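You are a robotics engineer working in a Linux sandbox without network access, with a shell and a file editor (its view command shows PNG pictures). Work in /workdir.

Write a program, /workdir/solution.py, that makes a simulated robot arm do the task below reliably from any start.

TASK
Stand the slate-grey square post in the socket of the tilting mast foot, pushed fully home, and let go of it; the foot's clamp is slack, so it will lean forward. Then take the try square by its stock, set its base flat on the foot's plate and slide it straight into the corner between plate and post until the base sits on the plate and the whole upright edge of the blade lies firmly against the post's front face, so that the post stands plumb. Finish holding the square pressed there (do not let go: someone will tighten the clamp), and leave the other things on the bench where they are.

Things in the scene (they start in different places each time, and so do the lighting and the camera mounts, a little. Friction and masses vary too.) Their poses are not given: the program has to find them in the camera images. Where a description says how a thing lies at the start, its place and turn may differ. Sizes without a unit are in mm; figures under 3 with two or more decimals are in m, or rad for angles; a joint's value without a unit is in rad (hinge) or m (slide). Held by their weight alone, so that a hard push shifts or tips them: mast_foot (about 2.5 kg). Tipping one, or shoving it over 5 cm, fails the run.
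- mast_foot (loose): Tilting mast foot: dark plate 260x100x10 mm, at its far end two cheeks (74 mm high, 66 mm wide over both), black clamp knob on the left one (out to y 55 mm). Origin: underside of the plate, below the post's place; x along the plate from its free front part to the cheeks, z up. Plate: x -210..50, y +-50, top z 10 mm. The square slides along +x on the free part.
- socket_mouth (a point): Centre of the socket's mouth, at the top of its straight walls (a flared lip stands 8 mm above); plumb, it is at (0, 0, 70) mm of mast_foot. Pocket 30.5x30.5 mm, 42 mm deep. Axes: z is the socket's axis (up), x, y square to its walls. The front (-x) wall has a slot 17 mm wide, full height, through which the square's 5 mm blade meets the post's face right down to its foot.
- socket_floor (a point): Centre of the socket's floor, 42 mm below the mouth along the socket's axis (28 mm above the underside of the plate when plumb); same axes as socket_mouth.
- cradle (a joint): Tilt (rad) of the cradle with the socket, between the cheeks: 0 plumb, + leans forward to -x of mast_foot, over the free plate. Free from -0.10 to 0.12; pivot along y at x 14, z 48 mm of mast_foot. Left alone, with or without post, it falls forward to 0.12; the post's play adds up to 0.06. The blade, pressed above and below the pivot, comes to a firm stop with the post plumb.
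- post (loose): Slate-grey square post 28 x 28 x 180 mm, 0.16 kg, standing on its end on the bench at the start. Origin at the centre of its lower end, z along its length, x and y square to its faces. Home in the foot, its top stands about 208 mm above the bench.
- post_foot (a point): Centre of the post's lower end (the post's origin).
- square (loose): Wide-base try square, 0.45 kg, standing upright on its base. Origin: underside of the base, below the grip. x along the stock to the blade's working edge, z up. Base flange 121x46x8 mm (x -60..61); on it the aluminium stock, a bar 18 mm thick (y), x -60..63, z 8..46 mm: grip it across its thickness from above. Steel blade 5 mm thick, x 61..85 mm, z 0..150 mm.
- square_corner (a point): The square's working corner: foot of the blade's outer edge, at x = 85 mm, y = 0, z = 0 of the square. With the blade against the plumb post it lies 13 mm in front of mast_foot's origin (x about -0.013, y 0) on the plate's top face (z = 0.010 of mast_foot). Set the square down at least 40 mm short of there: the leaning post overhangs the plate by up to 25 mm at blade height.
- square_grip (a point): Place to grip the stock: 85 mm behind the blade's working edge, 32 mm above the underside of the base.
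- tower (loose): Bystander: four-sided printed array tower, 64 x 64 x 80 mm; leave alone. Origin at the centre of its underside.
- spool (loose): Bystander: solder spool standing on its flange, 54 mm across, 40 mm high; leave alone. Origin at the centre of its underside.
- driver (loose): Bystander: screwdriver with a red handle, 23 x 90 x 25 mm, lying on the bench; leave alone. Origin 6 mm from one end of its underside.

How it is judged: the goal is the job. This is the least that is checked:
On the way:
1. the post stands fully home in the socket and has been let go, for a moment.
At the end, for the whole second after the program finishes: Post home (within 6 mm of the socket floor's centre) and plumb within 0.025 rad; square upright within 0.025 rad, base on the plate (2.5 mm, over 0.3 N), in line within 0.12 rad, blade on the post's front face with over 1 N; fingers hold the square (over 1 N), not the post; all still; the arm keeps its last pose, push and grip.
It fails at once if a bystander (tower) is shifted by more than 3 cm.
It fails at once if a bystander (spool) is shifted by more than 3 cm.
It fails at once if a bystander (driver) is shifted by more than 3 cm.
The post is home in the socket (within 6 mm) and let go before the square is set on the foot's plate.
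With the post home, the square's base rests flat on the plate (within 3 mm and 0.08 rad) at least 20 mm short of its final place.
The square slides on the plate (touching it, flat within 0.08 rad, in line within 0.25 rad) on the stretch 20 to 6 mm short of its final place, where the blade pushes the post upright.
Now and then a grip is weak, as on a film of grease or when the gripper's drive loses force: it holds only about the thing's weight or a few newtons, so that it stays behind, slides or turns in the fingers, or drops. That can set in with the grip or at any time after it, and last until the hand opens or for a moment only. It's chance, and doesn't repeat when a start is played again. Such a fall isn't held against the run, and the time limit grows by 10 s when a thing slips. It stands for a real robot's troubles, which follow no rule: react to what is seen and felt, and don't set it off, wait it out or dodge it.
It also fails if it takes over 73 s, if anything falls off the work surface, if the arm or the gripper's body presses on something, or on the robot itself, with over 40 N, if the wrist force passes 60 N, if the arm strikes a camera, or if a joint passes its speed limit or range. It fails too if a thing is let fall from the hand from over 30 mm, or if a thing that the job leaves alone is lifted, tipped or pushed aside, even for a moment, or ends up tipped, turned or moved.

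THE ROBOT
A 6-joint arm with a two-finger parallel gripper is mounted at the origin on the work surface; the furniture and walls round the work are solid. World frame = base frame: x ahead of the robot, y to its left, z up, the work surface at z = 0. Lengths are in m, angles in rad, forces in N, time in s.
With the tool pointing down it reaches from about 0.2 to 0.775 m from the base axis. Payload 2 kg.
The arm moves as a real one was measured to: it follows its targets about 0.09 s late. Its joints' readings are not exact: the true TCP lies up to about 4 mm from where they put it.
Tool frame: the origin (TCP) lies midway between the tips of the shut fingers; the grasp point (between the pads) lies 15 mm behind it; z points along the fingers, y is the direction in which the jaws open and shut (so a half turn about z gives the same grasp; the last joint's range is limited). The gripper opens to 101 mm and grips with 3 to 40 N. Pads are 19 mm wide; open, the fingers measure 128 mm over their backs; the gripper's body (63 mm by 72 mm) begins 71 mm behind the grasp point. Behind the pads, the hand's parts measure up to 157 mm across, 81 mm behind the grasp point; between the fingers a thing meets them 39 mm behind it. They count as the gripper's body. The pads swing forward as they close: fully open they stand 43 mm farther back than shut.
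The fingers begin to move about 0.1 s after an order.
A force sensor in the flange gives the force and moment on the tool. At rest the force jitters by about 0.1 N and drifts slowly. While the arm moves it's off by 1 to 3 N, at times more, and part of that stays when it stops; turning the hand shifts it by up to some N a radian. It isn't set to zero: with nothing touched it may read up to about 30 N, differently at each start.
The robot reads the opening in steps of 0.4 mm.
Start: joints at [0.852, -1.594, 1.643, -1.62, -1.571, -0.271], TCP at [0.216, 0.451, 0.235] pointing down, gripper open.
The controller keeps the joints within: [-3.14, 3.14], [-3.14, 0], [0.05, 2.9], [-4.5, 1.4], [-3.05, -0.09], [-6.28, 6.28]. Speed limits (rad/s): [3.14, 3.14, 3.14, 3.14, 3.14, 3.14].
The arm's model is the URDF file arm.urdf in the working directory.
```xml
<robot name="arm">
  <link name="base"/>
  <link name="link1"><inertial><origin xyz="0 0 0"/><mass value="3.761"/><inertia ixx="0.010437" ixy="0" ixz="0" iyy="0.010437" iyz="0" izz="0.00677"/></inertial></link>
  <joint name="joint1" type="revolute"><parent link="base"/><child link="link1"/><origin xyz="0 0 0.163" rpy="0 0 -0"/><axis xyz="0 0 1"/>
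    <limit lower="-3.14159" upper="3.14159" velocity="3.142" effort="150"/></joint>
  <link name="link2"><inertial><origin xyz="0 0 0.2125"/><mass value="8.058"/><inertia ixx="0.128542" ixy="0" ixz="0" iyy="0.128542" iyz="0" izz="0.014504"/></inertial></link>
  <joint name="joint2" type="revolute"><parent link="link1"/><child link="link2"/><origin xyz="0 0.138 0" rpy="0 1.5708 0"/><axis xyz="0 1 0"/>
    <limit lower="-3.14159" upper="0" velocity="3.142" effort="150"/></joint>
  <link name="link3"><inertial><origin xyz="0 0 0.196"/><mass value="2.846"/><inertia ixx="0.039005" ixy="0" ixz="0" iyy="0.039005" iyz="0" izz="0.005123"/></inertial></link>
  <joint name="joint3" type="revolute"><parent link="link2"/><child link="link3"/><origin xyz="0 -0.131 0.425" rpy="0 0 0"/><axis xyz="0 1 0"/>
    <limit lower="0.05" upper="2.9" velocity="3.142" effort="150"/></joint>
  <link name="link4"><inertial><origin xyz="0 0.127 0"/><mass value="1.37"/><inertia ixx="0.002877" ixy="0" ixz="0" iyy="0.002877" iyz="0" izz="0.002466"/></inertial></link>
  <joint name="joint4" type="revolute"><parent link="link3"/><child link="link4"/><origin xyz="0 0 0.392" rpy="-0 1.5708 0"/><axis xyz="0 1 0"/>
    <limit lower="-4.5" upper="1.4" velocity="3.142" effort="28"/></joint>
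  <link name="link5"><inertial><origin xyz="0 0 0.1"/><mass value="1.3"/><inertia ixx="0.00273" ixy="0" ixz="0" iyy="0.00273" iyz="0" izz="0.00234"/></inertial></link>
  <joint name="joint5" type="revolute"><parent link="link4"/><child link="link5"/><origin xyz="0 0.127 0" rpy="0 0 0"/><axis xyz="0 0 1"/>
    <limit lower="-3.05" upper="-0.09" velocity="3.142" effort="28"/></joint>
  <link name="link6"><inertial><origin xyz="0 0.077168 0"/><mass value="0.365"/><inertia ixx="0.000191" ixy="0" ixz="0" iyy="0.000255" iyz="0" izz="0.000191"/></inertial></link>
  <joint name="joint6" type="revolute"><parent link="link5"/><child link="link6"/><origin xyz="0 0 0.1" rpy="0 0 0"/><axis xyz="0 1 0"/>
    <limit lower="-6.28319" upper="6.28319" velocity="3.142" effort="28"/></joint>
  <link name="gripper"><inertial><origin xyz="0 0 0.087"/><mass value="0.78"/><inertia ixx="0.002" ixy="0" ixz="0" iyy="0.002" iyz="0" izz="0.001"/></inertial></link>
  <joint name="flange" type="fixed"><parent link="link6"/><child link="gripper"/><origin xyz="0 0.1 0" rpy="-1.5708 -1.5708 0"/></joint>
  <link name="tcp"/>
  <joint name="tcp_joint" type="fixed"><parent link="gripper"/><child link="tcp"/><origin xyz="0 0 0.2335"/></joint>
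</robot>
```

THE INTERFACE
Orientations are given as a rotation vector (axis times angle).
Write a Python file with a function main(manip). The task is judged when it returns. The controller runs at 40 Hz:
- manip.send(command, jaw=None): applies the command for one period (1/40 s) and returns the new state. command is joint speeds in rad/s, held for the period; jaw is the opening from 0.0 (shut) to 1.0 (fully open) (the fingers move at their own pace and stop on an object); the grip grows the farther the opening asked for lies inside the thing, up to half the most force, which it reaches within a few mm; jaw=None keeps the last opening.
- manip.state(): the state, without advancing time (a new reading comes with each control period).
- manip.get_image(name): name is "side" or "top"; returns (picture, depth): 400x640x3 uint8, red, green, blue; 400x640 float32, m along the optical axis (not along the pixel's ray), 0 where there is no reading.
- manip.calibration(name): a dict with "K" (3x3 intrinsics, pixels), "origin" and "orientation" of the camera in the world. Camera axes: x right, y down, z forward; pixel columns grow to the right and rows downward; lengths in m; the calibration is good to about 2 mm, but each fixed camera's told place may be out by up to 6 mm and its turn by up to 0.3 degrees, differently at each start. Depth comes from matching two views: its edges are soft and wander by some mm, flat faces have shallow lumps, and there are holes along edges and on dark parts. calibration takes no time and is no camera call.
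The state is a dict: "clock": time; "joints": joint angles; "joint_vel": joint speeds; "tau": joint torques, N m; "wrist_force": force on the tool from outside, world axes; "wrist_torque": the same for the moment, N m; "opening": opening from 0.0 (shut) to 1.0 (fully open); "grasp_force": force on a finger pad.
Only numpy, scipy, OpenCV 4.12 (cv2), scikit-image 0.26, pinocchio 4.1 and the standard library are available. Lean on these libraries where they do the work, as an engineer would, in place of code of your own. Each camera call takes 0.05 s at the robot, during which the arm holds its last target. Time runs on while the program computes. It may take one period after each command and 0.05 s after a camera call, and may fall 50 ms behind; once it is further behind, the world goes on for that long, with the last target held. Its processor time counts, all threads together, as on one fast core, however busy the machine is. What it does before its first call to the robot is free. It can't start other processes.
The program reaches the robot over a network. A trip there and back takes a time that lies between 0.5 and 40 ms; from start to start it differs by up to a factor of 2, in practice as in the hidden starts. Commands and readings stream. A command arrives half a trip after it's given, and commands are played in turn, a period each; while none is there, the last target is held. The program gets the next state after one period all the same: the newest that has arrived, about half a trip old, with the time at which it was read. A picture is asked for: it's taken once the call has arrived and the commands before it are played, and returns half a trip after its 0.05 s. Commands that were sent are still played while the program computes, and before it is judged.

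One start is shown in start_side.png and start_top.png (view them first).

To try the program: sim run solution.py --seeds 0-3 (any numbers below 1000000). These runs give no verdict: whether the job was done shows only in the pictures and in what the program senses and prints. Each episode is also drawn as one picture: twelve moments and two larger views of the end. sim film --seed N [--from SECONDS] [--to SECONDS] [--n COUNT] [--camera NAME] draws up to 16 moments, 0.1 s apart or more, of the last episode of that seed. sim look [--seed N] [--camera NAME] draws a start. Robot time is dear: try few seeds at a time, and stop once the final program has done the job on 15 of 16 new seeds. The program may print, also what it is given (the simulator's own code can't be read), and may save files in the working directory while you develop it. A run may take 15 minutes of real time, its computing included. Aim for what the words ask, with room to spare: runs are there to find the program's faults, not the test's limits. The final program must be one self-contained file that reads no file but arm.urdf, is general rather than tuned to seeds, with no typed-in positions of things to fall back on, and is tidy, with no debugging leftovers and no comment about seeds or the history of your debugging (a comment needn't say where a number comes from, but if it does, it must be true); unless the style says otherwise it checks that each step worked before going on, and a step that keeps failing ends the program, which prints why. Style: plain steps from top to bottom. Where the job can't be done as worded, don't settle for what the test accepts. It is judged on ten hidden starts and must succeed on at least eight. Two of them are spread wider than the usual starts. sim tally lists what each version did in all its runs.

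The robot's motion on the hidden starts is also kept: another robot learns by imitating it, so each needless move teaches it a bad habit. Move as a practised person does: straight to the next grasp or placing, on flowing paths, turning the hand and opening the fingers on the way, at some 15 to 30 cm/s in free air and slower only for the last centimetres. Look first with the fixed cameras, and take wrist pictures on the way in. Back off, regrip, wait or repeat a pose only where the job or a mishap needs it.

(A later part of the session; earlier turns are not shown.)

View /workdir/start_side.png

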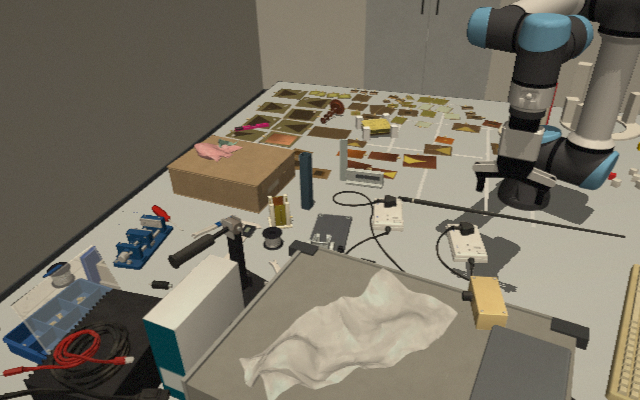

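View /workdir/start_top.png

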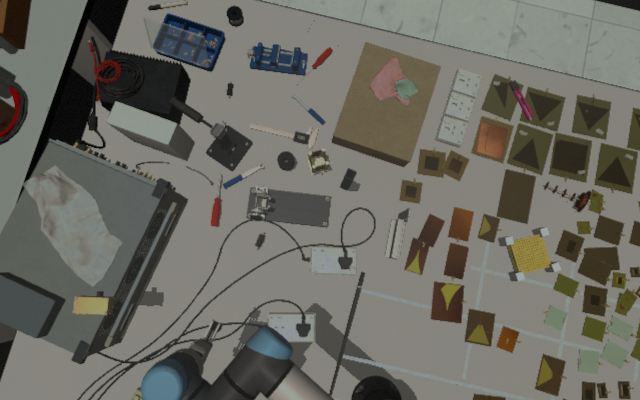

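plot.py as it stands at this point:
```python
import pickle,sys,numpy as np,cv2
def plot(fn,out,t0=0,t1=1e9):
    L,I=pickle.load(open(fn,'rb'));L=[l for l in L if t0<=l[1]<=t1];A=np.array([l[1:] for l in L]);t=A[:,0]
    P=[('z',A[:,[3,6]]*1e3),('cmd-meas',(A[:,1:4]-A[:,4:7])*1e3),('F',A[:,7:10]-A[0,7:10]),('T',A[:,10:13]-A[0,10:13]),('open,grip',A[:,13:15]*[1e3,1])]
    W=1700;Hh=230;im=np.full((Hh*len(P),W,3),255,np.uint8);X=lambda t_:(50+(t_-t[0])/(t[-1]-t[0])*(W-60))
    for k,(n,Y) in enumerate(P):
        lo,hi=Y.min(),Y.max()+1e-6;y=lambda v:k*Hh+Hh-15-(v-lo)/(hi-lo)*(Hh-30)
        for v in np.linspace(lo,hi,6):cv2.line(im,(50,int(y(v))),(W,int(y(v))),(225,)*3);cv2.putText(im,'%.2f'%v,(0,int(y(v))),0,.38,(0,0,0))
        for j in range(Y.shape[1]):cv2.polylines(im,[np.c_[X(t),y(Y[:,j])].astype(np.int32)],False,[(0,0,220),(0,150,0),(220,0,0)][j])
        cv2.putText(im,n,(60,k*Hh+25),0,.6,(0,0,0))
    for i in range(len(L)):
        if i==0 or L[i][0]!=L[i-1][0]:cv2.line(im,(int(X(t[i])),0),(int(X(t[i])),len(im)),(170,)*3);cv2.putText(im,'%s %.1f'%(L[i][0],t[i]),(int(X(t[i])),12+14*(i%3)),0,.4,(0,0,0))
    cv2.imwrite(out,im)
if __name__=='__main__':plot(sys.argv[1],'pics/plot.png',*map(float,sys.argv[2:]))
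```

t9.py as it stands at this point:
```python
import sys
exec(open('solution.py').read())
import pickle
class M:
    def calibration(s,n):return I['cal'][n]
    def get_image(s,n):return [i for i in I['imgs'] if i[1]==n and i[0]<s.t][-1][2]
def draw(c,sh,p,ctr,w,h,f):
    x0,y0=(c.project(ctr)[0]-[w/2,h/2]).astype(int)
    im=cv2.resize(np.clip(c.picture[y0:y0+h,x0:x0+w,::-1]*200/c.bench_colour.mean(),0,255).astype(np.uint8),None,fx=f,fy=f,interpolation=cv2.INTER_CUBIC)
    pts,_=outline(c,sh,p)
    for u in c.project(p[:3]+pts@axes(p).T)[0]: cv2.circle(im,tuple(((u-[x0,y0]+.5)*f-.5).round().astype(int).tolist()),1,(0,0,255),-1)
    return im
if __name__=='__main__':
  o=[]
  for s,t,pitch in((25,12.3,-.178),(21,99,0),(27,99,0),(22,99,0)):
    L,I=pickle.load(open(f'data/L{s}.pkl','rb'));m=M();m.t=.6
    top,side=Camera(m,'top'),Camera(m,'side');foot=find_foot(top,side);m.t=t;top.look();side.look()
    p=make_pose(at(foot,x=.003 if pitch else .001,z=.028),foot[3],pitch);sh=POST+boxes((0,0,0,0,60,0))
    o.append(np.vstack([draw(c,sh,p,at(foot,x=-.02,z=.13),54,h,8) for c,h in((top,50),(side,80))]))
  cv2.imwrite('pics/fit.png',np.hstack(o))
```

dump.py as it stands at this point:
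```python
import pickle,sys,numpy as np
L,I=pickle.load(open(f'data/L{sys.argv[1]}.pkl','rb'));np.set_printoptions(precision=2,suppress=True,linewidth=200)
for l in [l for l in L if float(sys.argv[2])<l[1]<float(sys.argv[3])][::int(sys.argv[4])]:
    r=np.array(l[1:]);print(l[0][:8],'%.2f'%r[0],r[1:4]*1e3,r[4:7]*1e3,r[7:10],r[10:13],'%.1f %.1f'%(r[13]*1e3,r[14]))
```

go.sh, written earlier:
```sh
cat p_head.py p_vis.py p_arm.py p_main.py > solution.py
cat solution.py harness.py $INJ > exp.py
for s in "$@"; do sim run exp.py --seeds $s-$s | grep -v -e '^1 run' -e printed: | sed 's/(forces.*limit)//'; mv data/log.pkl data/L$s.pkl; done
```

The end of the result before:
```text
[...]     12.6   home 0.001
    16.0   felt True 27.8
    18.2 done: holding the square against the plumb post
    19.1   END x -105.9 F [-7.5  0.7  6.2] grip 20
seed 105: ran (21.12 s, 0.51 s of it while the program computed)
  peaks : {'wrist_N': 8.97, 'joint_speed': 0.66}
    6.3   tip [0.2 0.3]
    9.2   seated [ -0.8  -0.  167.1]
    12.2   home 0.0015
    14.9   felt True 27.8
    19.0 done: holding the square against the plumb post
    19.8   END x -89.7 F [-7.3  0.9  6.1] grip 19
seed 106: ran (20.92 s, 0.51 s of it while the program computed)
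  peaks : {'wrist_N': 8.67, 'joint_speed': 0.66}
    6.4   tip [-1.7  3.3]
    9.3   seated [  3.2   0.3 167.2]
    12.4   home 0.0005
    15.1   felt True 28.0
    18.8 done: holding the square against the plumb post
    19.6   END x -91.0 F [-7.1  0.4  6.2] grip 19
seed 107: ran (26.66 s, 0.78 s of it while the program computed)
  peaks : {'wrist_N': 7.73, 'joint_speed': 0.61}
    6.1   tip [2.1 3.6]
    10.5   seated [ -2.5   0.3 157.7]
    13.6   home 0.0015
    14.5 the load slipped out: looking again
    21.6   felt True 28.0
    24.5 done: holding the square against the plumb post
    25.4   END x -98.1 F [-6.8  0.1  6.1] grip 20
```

```bash
cd /workdir; bash go.sh 108 109 110 111 112 113 114 115 | grep -v drawn; python plot.py data/L107.pkl 5.5 11.5
```

View /workdir/pics/plot.png

```text
seed 108: ran (20.62 s, 0.54 s of it while the program computed)
  peaks : {'wrist_N': 8.71, 'joint_speed': 0.61}
    6.3   tip [-0.3 -0.9]
    9.2   seated [  0.9   0.2 167.2]
    12.2   home 0.001
    15.4   felt True 27.7
    18.5 done: holding the square against the plumb post
    19.3   END x -99.5 F [-7.  -0.2  6.2] grip 19
seed 109: ran (21.7 s, 1.34 s of it while the program computed)
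  peaks : {'wrist_N': 7.5, 'joint_speed': 0.65}
    4.7 the load slipped out: looking again
    12.0   tip [-1.2  2.7]
    14.6   seated [  2.2  -1.3 169.9]
    17.6   home 0.0215
    17.6 the post is not home in the socket: looking again
    20.3   home 0.0215
    20.4 stopped: the post is not to be seen standing, lying or home in the socket
seed 110: ran (20.27 s, 0.52 s of it while the program computed)
  peaks : {'wrist_N': 9.5, 'joint_speed': 0.65}
    6.2   tip [1.1 3.9]
    9.0   seated [ -1.1   0.3 167.3]
    12.1   home 0.001
    15.2   felt True 27.8
    18.1 done: holding the square against the plumb post
    19.0   END x -100.3 F [-7.5  0.3  6.2] grip 20
seed 111: ran (20.74 s, 0.51 s of it while the program computed)
  peaks : {'wrist_N': 7.58, 'joint_speed': 0.51}
    5.9   tip [0.1 0.6]
    8.7   seated [ -0.2   0.1 167.3]
    11.9   home 0.0005
    15.3   felt True 28.0
    18.6 done: holding the square against the plumb post
    19.4   END x -95.7 F [-7.1  0.4  5.9] grip 20
seed 112: ran (40.83 s, 0.87 s of it while the program computed)
  peaks : {'wrist_N': 16.66, 'joint_speed': 0.64}
    6.5   tip [0.9 4.2]
    8.0 the post caught on the socket
    9.6 the post caught on the socket
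    11.6 the post caught on the socket
    13.6 the post caught on the socket
    15.9 the post caught on the socket
    17.6 the post does not go in as it is held: looking again
    18.1   felt False 182.4
    19.7   felt True 151.1
    26.1   tip [-0.   0.3]
    29.0   seated [ -0.5  -0.  167.1]
    32.1   home 0.0005
    35.1   felt True 27.9
    38.7 done: holding the square against the plumb post
    39.5   END x -95.4 F [-7.1  0.8  6.2] grip 20
seed 113: ran (20.58 s, 0.53 s of it while the program computed)
  peaks : {'wrist_N': 7.68, 'joint_speed': 0.62}
    6.4   tip [-0.6 -2.1]
    9.3   seated [  0.5   0.7 167.2]
    12.3   home 0.001
    15.5   felt True 28.3
    18.4 done: holding the square against the plumb post
    19.3   END x -99.0 F [-7.   0.3  5.9] grip 19
seed 114: ran (20.37 s, 0.52 s of it while the program computed)
  peaks : {'wrist_N': 9.15, 'joint_speed': 0.66}
    6.2   tip [-1.2  3.6]
    9.2   seated [  1.7   0.1 166.7]
    12.3   home 0.0015
    15.4   felt True 28.1
    18.2 done: holding the square against the plumb post
    19.1   END x -101.3 F [-7.4  0.9  6.2] grip 18
seed 115: ran (21.19 s, 0.53 s of it while the program computed)
  peaks : {'wrist_N': 8.43, 'joint_speed': 0.5}
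    6.2   tip [-0.1  3.3]
    9.1   seated [  0.1  -0.1 167. ]
    12.2   home 0.0005
    15.5   felt True 32.5
    15.5 the square is not held true: gripping it anew
    19.0 done: holding the square against the plumb post
    19.9   END x -104.7 F [-7.4  0.1  6.2] grip 19
```

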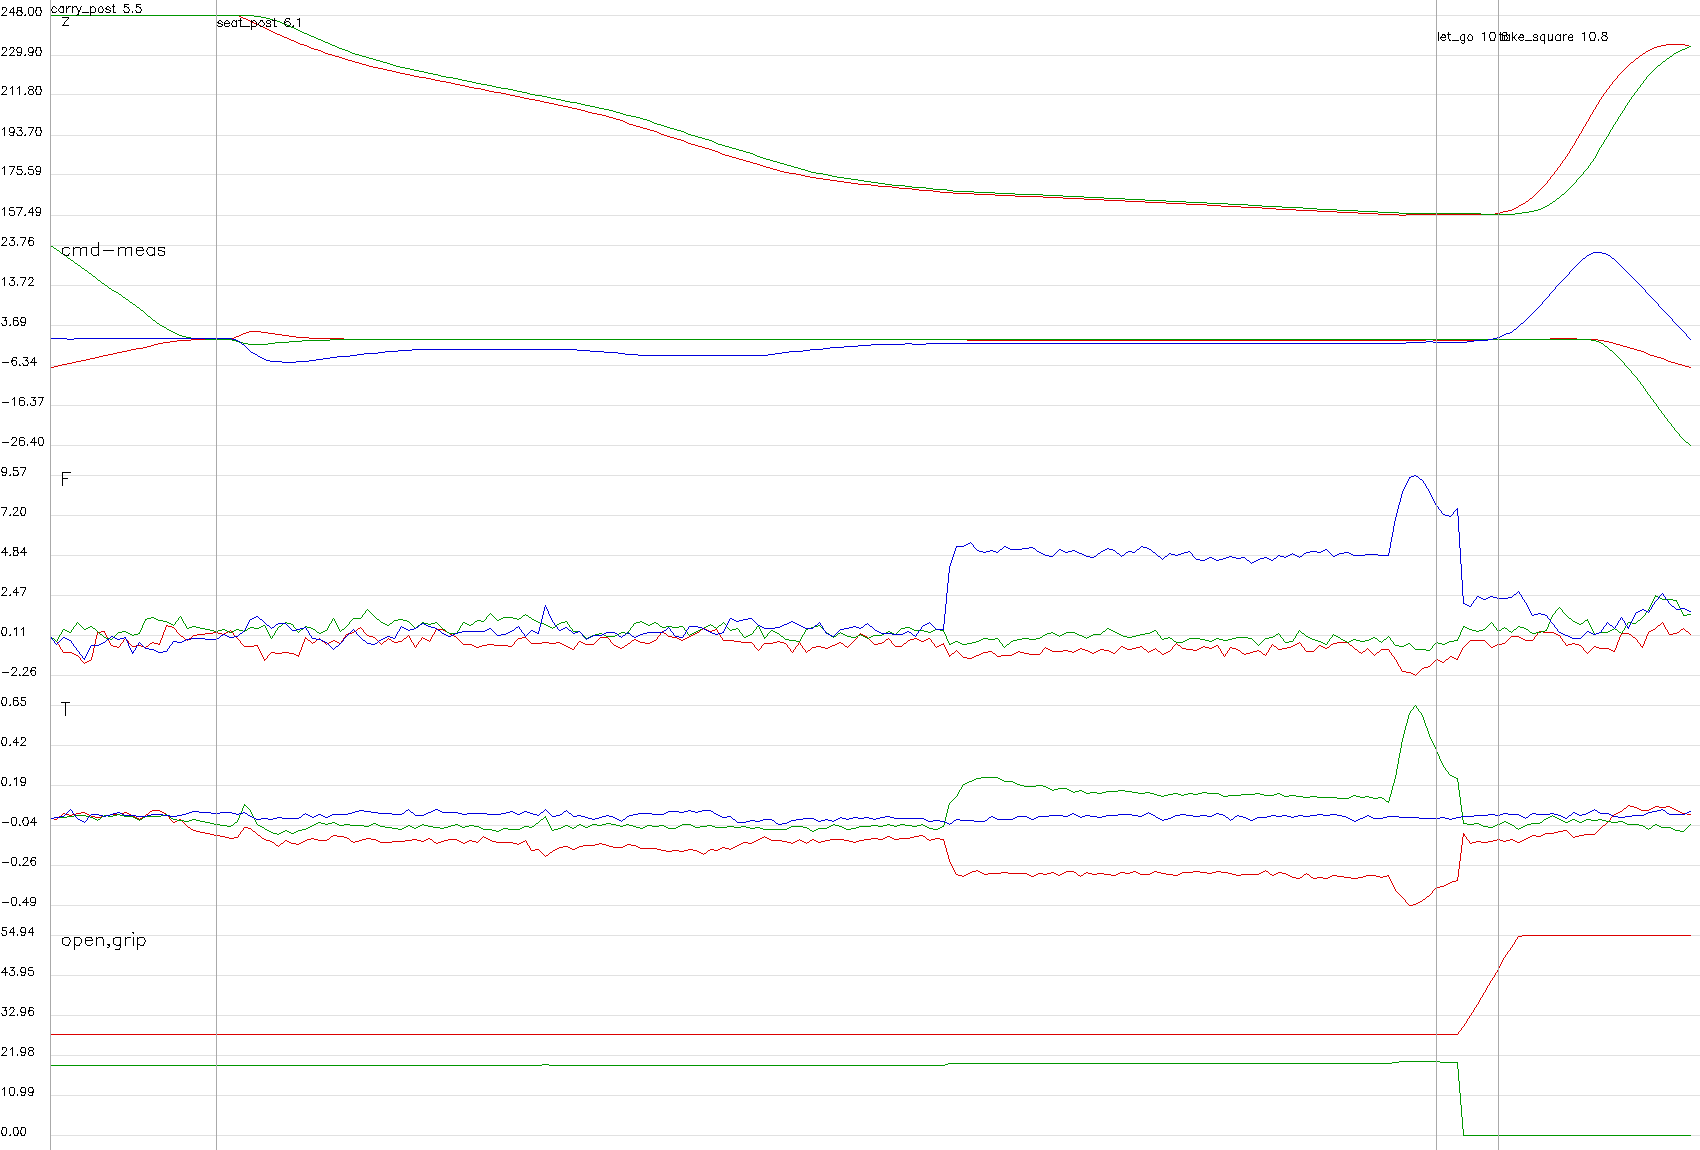

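```bash
cd /workdir; cat > t12.py <<'E'
from t9 import *
import t9
o=[]
for s,t in((109,12.1),(109,20.4),(112,6.6)):
    L,t9.I=pickle.load(open(f'data/L{s}.pkl','rb'));m=M();m.t=.6
    top,side=Camera(m,'top'),Camera(m,'side');foot=find_foot(top,side);print(foot,find_standing_post(top,side,foot,find_square(top,foot)));m.t=t;top.look();side.look()
    p=make_pose(at(foot,x=.003,z=.028),foot[3],-.17) if t>20 else make_pose(at(foot,z=.108),foot[3])
    o.append(np.vstack([draw(c,POST,p,at(foot,x=-.02,z=.16),80,h,7) for c,h in((top,50),(side,120))]))
cv2.imwrite('pics/fit.png',np.hstack(o))
E
python t12.py; python dump.py 109 12 15.8 4; python dump.py 112 4.4 16.2 8
```

View /workdir/pics/fit.png

```text
[0.61325854 0.28637014 0.         1.517      0.        ] [0.7091     0.0582     0.         0.39269908 0.        ]
[0.61325854 0.28637014 0.         1.517      0.        ] [0.7091     0.0582     0.         0.39269908 0.        ]
[0.61035854 0.31304514 0.         1.541      0.        ] [ 0.6327     -0.0418      0.         -0.23561945  0.        ]
seat_pos 12.02 [613.56 286.67 248.  ] [613.46 286.69 247.78] [-1.88 -0.13 -7.03] [-0.09 -0.17  0.03] 28.0 17.9
seat_pos 12.12 [615.15 287.26 245.05] [613.55 286.7  247.73] [-2.26 -0.37 -6.19] [-0.1  -0.1   0.04] 28.0 17.9
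seat_pos 12.22 [615.95 287.55 239.55] [615.   287.22 245.07] [-2.3   0.34 -6.46] [-0.09 -0.17  0.05] 28.0 17.9
seat_pos 12.32 [616.2  287.65 234.22] [615.8  287.51 239.66] [-2.6   0.4  -5.79] [-0.06 -0.15  0.02] 28.0 17.9
seat_pos 12.42 [616.28 287.67 229.76] [616.08 287.61 234.33] [-2.79  0.55 -6.27] [-0.08 -0.14  0.03] 28.0 17.9
seat_pos 12.52 [616.31 287.68 226.07] [616.17 287.65 229.81] [-2.55  0.38 -6.11] [-0.07 -0.14  0.02] 28.0 17.9
seat_pos 12.62 [616.32 287.69 223.03] [616.2  287.66 226.06] [-2.6   0.84 -6.39] [-0.05 -0.14  0.02] 28.0 17.9
seat_pos 12.72 [616.32 287.69 220.47] [616.21 287.67 222.98] [-2.1   0.58 -6.58] [-0.07 -0.15  0.03] 28.0 17.9
seat_pos 12.82 [616.32 287.69 217.97] [616.22 287.67 220.38] [-2.62  0.26 -6.17] [-0.06 -0.14  0.05] 28.0 17.9
seat_pos 12.92 [616.32 287.69 215.47] [616.23 287.67 217.89] [-2.32  0.11 -6.32] [-0.06 -0.15  0.04] 28.0 17.9
seat_pos 13.02 [616.32 287.69 212.97] [616.23 287.67 215.38] [-2.59  0.22 -7.09] [-0.09 -0.16  0.04] 28.0 17.9
seat_pos 13.12 [616.32 287.69 210.47] [616.24 287.66 212.89] [-2.81  0.55 -6.6 ] [-0.07 -0.15  0.02] 28.0 17.9
seat_pos 13.22 [616.32 287.69 207.97] [616.23 287.66 210.37] [-2.51  0.66 -6.38] [-0.07 -0.15  0.02] 28.0 17.9
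seat_pos 13.32 [616.32 287.69 205.28] [616.24 287.66 207.88] [-2.31  0.55 -6.53] [-0.06 -0.16  0.03] 28.0 17.9
seat_pos 13.42 [616.32 287.69 202.05] [616.22 287.66 205.15] [-2.39  0.33 -6.88] [-0.07 -0.15  0.02] 28.0 17.9
seat_pos 13.52 [616.32 287.69 198.21] [616.25 287.67 202.  ] [ 0.26 -0.14 -5.82] [-0.07 -1.45  0.05] 27.7 18.6
seat_pos 13.62 [616.63 287.69 194.21] [616.69 287.6  198.46] [-0.66  0.73 -5.69] [-0.13 -1.09  0.03] 28.0 13.1
seat_pos 13.72 [616.88 287.69 190.21] [616.92 287.58 194.46] [-0.67  0.72 -6.06] [ 0.02 -1.04 -0.  ] 27.7 22.0
seat_pos 13.82 [617.1  287.7  186.21] [617.1  287.68 190.43] [-1.12  0.67 -5.44] [ 0.19 -0.87 -0.01] 27.7 21.9
seat_pos 13.92 [617.26 287.75 182.21] [617.28 287.76 186.45] [-0.6   1.7  -5.31] [ 0.35 -0.7  -0.05] 27.7 21.9
seat_pos 14.02 [617.38 287.87 178.54] [617.38 287.93 182.49] [-1.18  1.23 -6.08] [ 0.47 -0.68 -0.01] 27.7 21.9
seat_pos 14.12 [617.49 288.   175.71] [617.45 288.08 178.79] [-1.19  2.19 -5.89] [ 0.54 -0.63  0.  ] 27.7 21.9
seat_pos 14.22 [617.6  288.15 173.53] [617.57 288.19 175.89] [-1.5   1.64 -5.65] [ 0.52 -0.65 -0.01] 27.7 21.8
seat_pos 14.32 [617.7  288.3  171.85] [617.66 288.33 173.63] [-1.75  1.63 -6.06] [ 0.51 -0.56  0.01] 27.7 21.8
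seat_pos 14.42 [617.77 288.44 170.56] [617.71 288.5  171.9 ] [-2.32  0.84 -5.73] [ 0.48 -0.48  0.04] 27.7 21.8
seat_pos 14.52 [617.81 288.56 169.54] [617.78 288.62 170.55] [-3.    0.16  1.36] [0.27 0.1  0.03] 27.7 22.5
seat_pos 14.62 [617.69 288.6  169.82] [617.98 288.74 170.36] [-3.86  0.07  3.18] [0.13 0.47 0.04] 27.7 22.7
let_go 14.72 [617.65 288.6  169.91] [617.86 288.77 170.46] [-3.29  0.22  0.43] [0.15 0.12 0.02] 27.7 22.4
let_go 14.82 [617.65 288.6  169.91] [617.7  288.64 170.17] [-2.7  -0.38 -4.03] [-0.09 -0.14  0.04] 35.8 0.0
take_squ 14.92 [617.65 288.6  171.19] [617.64 288.6  169.93] [-2.94 -0.42 -4.39] [-0.09 -0.14  0.05] 48.7 0.0
take_squ 15.02 [617.65 288.6  177.68] [617.56 288.58 171.19] [-2.45  0.3  -5.28] [-0.09 -0.16  0.02] 54.9 0.0
take_squ 15.12 [617.65 288.6  191.46] [617.45 288.55 177.46] [-1.98  0.61 -6.8 ] [-0.09 -0.2   0.04] 54.9 0.0
take_squ 15.22 [617.6  288.47 210.54] [617.49 288.56 190.79] [-2.95  0.02 -6.33] [-0.1  -0.19  0.04] 54.9 0.0
take_squ 15.32 [615.43 283.09 225.08] [617.55 288.13 209.09] [-1.92  1.62 -4.61] [ 0.02 -0.23  0.01] 54.9 0.0
take_squ 15.42 [609.89 269.34 233.24] [615.52 283.   223.91] [-1.14  2.34 -5.05] [ 0.06 -0.22  0.01] 54.9 0.0
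take_squ 15.52 [601.05 247.37 234.68] [610.18 269.71 232.35] [-2.14  1.48 -4.21] [ 0.07 -0.21  0.01] 54.9 0.0
take_squ 15.62 [590.8  221.92 230.63] [601.7  248.41 234.3 ] [-2.04  1.19 -4.2 ] [-0.03 -0.18  0.01] 54.9 0.0
take_squ 15.72 [580.62 196.65 225.19] [591.63 223.38 230.91] [-1.62  1.31 -4.89] [-0.07 -0.18 -0.01] 54.9 0.0
carry_po 4.42 [632.7  -41.8  153.92] [632.38 -41.71 143.36] [ 5.86 -0.21 -7.54] [0.14 0.   0.17] 28.4 17.9
carry_po 4.62 [632.7  -41.78 195.62] [632.43 -41.71 170.23] [ 5.89 -1.17 -7.36] [0.14 0.01 0.17] 28.4 17.9
carry_po 4.83 [631.64 -24.9  236.12] [632.58 -37.22 217.61] [ 5.56 -2.12 -5.86] [-0.08 -0.    0.16] 28.4 17.9
carry_po 5.03 [628.57  23.76 248.  ] [630.59  -4.8  244.66] [ 5.82 -0.85 -5.21] [ 0.01 -0.01  0.15] 28.4 17.9
carry_po 5.22 [625.06  79.47 248.  ] [626.99  49.96 247.83] [ 4.79 -1.97 -7.01] [0.12 0.01 0.15] 28.4 17.9
carry_po 5.42 [621.56 135.19 248.  ] [623.45 105.69 247.81] [ 6.05 -0.42 -7.3 ] [0.13 0.01 0.13] 28.4 17.9
carry_po 5.62 [618.05 190.91 248.  ] [619.96 161.37 247.78] [ 5.76 -1.51 -6.38] [0.12 0.02 0.13] 28.4 17.9
carry_po 5.83 [614.58 246.06 248.  ] [616.44 217.09 247.82] [ 5.62 -0.51 -5.9 ] [0.14 0.02 0.13] 28.4 17.9
carry_po 6.03 [611.97 287.37 248.  ] [613.19 267.54 247.79] [ 5.91 -1.35 -5.61] [0.22 0.04 0.14] 28.4 17.9
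carry_po 6.22 [610.6  309.21 248.  ] [611.07 299.73 247.75] [ 5.57 -0.56 -6.  ] [0.23 0.04 0.12] 28.4 17.9
carry_po 6.42 [610.36 313.05 248.  ] [610.27 312.34 247.69] [ 5.   -0.39 -6.11] [0.19 0.04 0.12] 28.4 17.9
seat_pos 6.67 [613.18 312.38 243.5 ] [610.81 312.92 247.53] [ 5.19 -0.17 -5.5 ] [0.14 0.05 0.12] 27.7 23.8
seat_pos 6.88 [614.39 312.09 232.87] [613.94 312.15 238.08] [ 6.   -1.19 -5.28] [ 0.09 -0.01  0.14] 27.7 23.8
seat_pos 7.08 [614.52 312.07 225.15] [614.37 312.04 228.66] [ 6.26 -0.43 -5.55] [0.1  0.01 0.15] 27.7 23.8
seat_pos 7.28 [614.53 312.06 219.76] [614.42 312.04 222.2 ] [ 5.8  -0.18 -5.48] [0.08 0.01 0.14] 27.7 23.8
seat_pos 7.47 [614.47 312.05 216.42] [614.65 312.09 217.71] [ 4.75 -1.18  8.55] [-0.18  0.89  0.17] 27.7 26.9
seat_pos 7.67 [614.09 312.01 217.41] [614.35 312.08 217.84] [ 5.25 -0.96  1.28] [-0.01  0.33  0.14] 27.7 25.1
seat_pos 7.88 [614.01 312.01 217.23] [614.24 312.06 217.88] [ 5.21 -0.87  2.23] [0.01 0.26 0.14] 27.7 25.0
seat_pos 8.07 [613.99 312.01 222.17] [614.09 312.03 218.2 ] [ 5.15 -0.71 -6.65] [0.05 0.05 0.14] 27.7 23.7
seat_pos 8.28 [613.99 312.01 234.72] [613.95 312.01 229.48] [ 5.33 -0.56 -5.99] [0.12 0.02 0.14] 27.7 23.7
seat_pos 8.47 [613.99 312.01 235.26] [613.95 312.02 235.05] [ 5.81 -0.42 -6.77] [0.13 0.03 0.15] 27.7 23.7
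seat_pos 8.68 [614.5  316.33 230.3 ] [614.17 313.11 234.32] [ 6.03 -0.75 -5.82] [0.1  0.03 0.14] 27.7 23.7
seat_pos 8.88 [614.69 317.89 223.4 ] [614.49 317.38 226.47] [ 5.96 -0.43 -5.51] [ 0.1  -0.    0.13] 27.7 23.7
seat_pos 9.07 [614.71 318.04 218.3 ] [614.62 317.97 220.71] [ 5.31 -1.16 -5.81] [0.12 0.02 0.16] 27.7 23.7
seat_pos 9.28 [614.43 318.24 218.78] [614.67 318.48 219.04] [4.85 0.49 2.36] [0.57 0.44 0.14] 27.7 25.0
seat_pos 9.47 [614.37 318.29 218.62] [614.52 318.45 219.33] [ 5.28 -0.29  1.61] [0.28 0.25 0.16] 27.7 24.6
seat_pos 9.68 [614.35 318.3  219.53] [614.51 318.46 219.33] [ 5.29 -0.04  0.56] [0.34 0.12 0.15] 27.7 24.5
seat_pos 9.88 [614.35 318.3  233.35] [614.12 318.25 225.18] [ 6.26 -0.73 -6.42] [0.14 0.02 0.15] 27.7 23.7
seat_pos 10.07 [614.35 318.3  236.73] [614.38 318.32 236.04] [ 5.8   0.14 -6.43] [0.13 0.01 0.15] 27.7 23.7
seat_pos 10.28 [614.35 316.3  235.05] [614.28 318.27 236.51] [ 5.59  0.43 -6.33] [0.25 0.03 0.15] 27.7 23.7
seat_pos 10.47 [614.33 308.3  227.52] [614.25 312.56 230.52] [ 5.98  0.33 -6.16] [ 0.11 -0.01  0.17] 27.7 23.7
seat_pos 10.68 [614.32 305.39 225.22] [614.26 306.27 227.22] [ 5.76 -0.18 -5.62] [0.1  0.02 0.16] 27.7 23.7
seat_pos 10.88 [614.32 305.1  219.81] [614.23 305.16 222.29] [ 5.83 -0.06 -5.46] [0.09 0.02 0.16] 27.7 23.7
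seat_pos 11.07 [614.32 305.07 215.36] [614.29 305.07 217.33] [ 4.84 -0.42  4.89] [-0.08  0.58  0.16] 27.7 25.9
seat_pos 11.28 [613.94 305.01 216.63] [614.26 305.08 216.9 ] [ 4.99 -0.66  2.31] [-0.02  0.49  0.16] 27.7 25.4
seat_pos 11.47 [613.88 305.   216.41] [614.06 305.05 217.12] [ 5.67 -0.37  1.29] [0.03 0.23 0.16] 27.7 24.8
seat_pos 11.68 [613.86 305.   219.73] [613.98 305.03 217.2 ] [ 6.05 -0.13 -4.39] [ 0.18 -0.14  0.16] 27.7 23.9
seat_pos 11.88 [613.86 305.   233.3 ] [613.76 304.99 226.99] [ 6.07 -0.59 -5.91] [0.13 0.03 0.14] 27.7 23.7
seat_pos 12.07 [613.86 305.   234.51] [613.86 305.02 234.26] [ 5.88 -0.69 -6.35] [0.13 0.03 0.15] 27.7 23.7
seat_pos 12.28 [614.07 309.   230.72] [613.85 305.51 234.04] [ 5.81 -1.63 -5.98] [0.04 0.02 0.13] 27.7 23.7
seat_pos 12.47 [614.49 316.99 227.76] [614.1  312.71 227.79] [ 5.06 -0.47 -6.84] [0.09 0.02 0.11] 27.7 23.7
seat_pos 12.68 [614.85 323.76 227.76] [614.6  320.71 227.51] [ 5.29 -1.44 -6.27] [0.16 0.03 0.13] 27.7 23.7
seat_pos 12.88 [614.91 324.93 222.46] [614.84 324.57 225.33] [ 6.07 -0.73 -6.35] [ 0.11 -0.    0.13] 27.7 23.7
seat_pos 13.07 [614.92 325.04 217.68] [614.82 324.99 219.84] [ 4.54 -0.82  5.01] [0.08 0.67 0.14] 27.7 25.3
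seat_pos 13.28 [614.49 325.23 219.02] [614.73 325.47 219.28] [ 4.74 -0.83  1.62] [0.33 0.5  0.14] 27.7 24.9
seat_pos 13.47 [614.41 325.23 218.68] [614.59 325.36 219.43] [ 5.18 -0.55  2.09] [0.17 0.34 0.14] 27.7 24.7
seat_pos 13.68 [614.36 325.23 220.6 ] [614.53 325.36 219.47] [ 5.99 -1.02 -1.22] [0.18 0.03 0.14] 27.7 24.3
seat_pos 13.88 [614.36 325.23 234.65] [614.21 325.19 227.27] [ 5.49 -0.29 -6.06] [0.12 0.02 0.13] 27.7 23.7
seat_pos 14.07 [614.36 325.23 236.81] [614.38 325.26 236.42] [ 5.97 -0.81 -5.92] [0.12 0.03 0.15] 27.7 23.7
seat_pos 14.28 [614.34 322.23 233.89] [614.33 325.02 236.52] [ 6.18  0.17 -5.63] [0.23 0.04 0.14] 27.7 23.7
seat_pos 14.47 [614.26 314.23 227.58] [614.2  318.47 229.54] [ 5.76 -0.42 -6.38] [0.11 0.01 0.16] 27.7 23.7
seat_pos 14.68 [614.19 306.23 227.58] [614.12 310.45 227.32] [ 5.43 -0.23 -5.98] [0.12 0.03 0.15] 27.7 23.7
seat_pos 14.88 [614.13 299.4  227.58] [614.07 302.48 227.35] [ 6.24 -0.46 -5.74] [ 0.05 -0.    0.15] 27.7 23.7
seat_pos 15.07 [614.12 298.2  223.05] [614.08 298.56 225.96] [ 6.33 -0.34 -5.65] [0.08 0.02 0.17] 27.7 23.7
seat_pos 15.28 [614.11 298.08 217.98] [614.02 298.1  220.4 ] [ 5.15 -0.79 -5.88] [ 0.09 -0.    0.14] 27.7 23.7
seat_pos 15.47 [614.04 298.06 214.84] [614.24 298.09 216.  ] [ 4.3  -1.17  7.82] [-0.15  0.92  0.15] 27.7 26.9
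seat_pos 15.68 [613.69 298.03 215.8 ] [613.93 298.09 216.18] [ 5.26 -0.77  0.37] [0.01 0.34 0.16] 27.7 25.0
seat_pos 15.88 [613.61 298.03 215.56] [613.86 298.08 216.16] [ 5.79 -0.63  2.58] [-0.01  0.31  0.15] 27.7 25.1
seat_pos 16.07 [613.59 298.03 220.54] [613.66 298.05 216.54] [ 5.64 -0.52 -6.37] [0.06 0.05 0.14] 27.7 23.7
```

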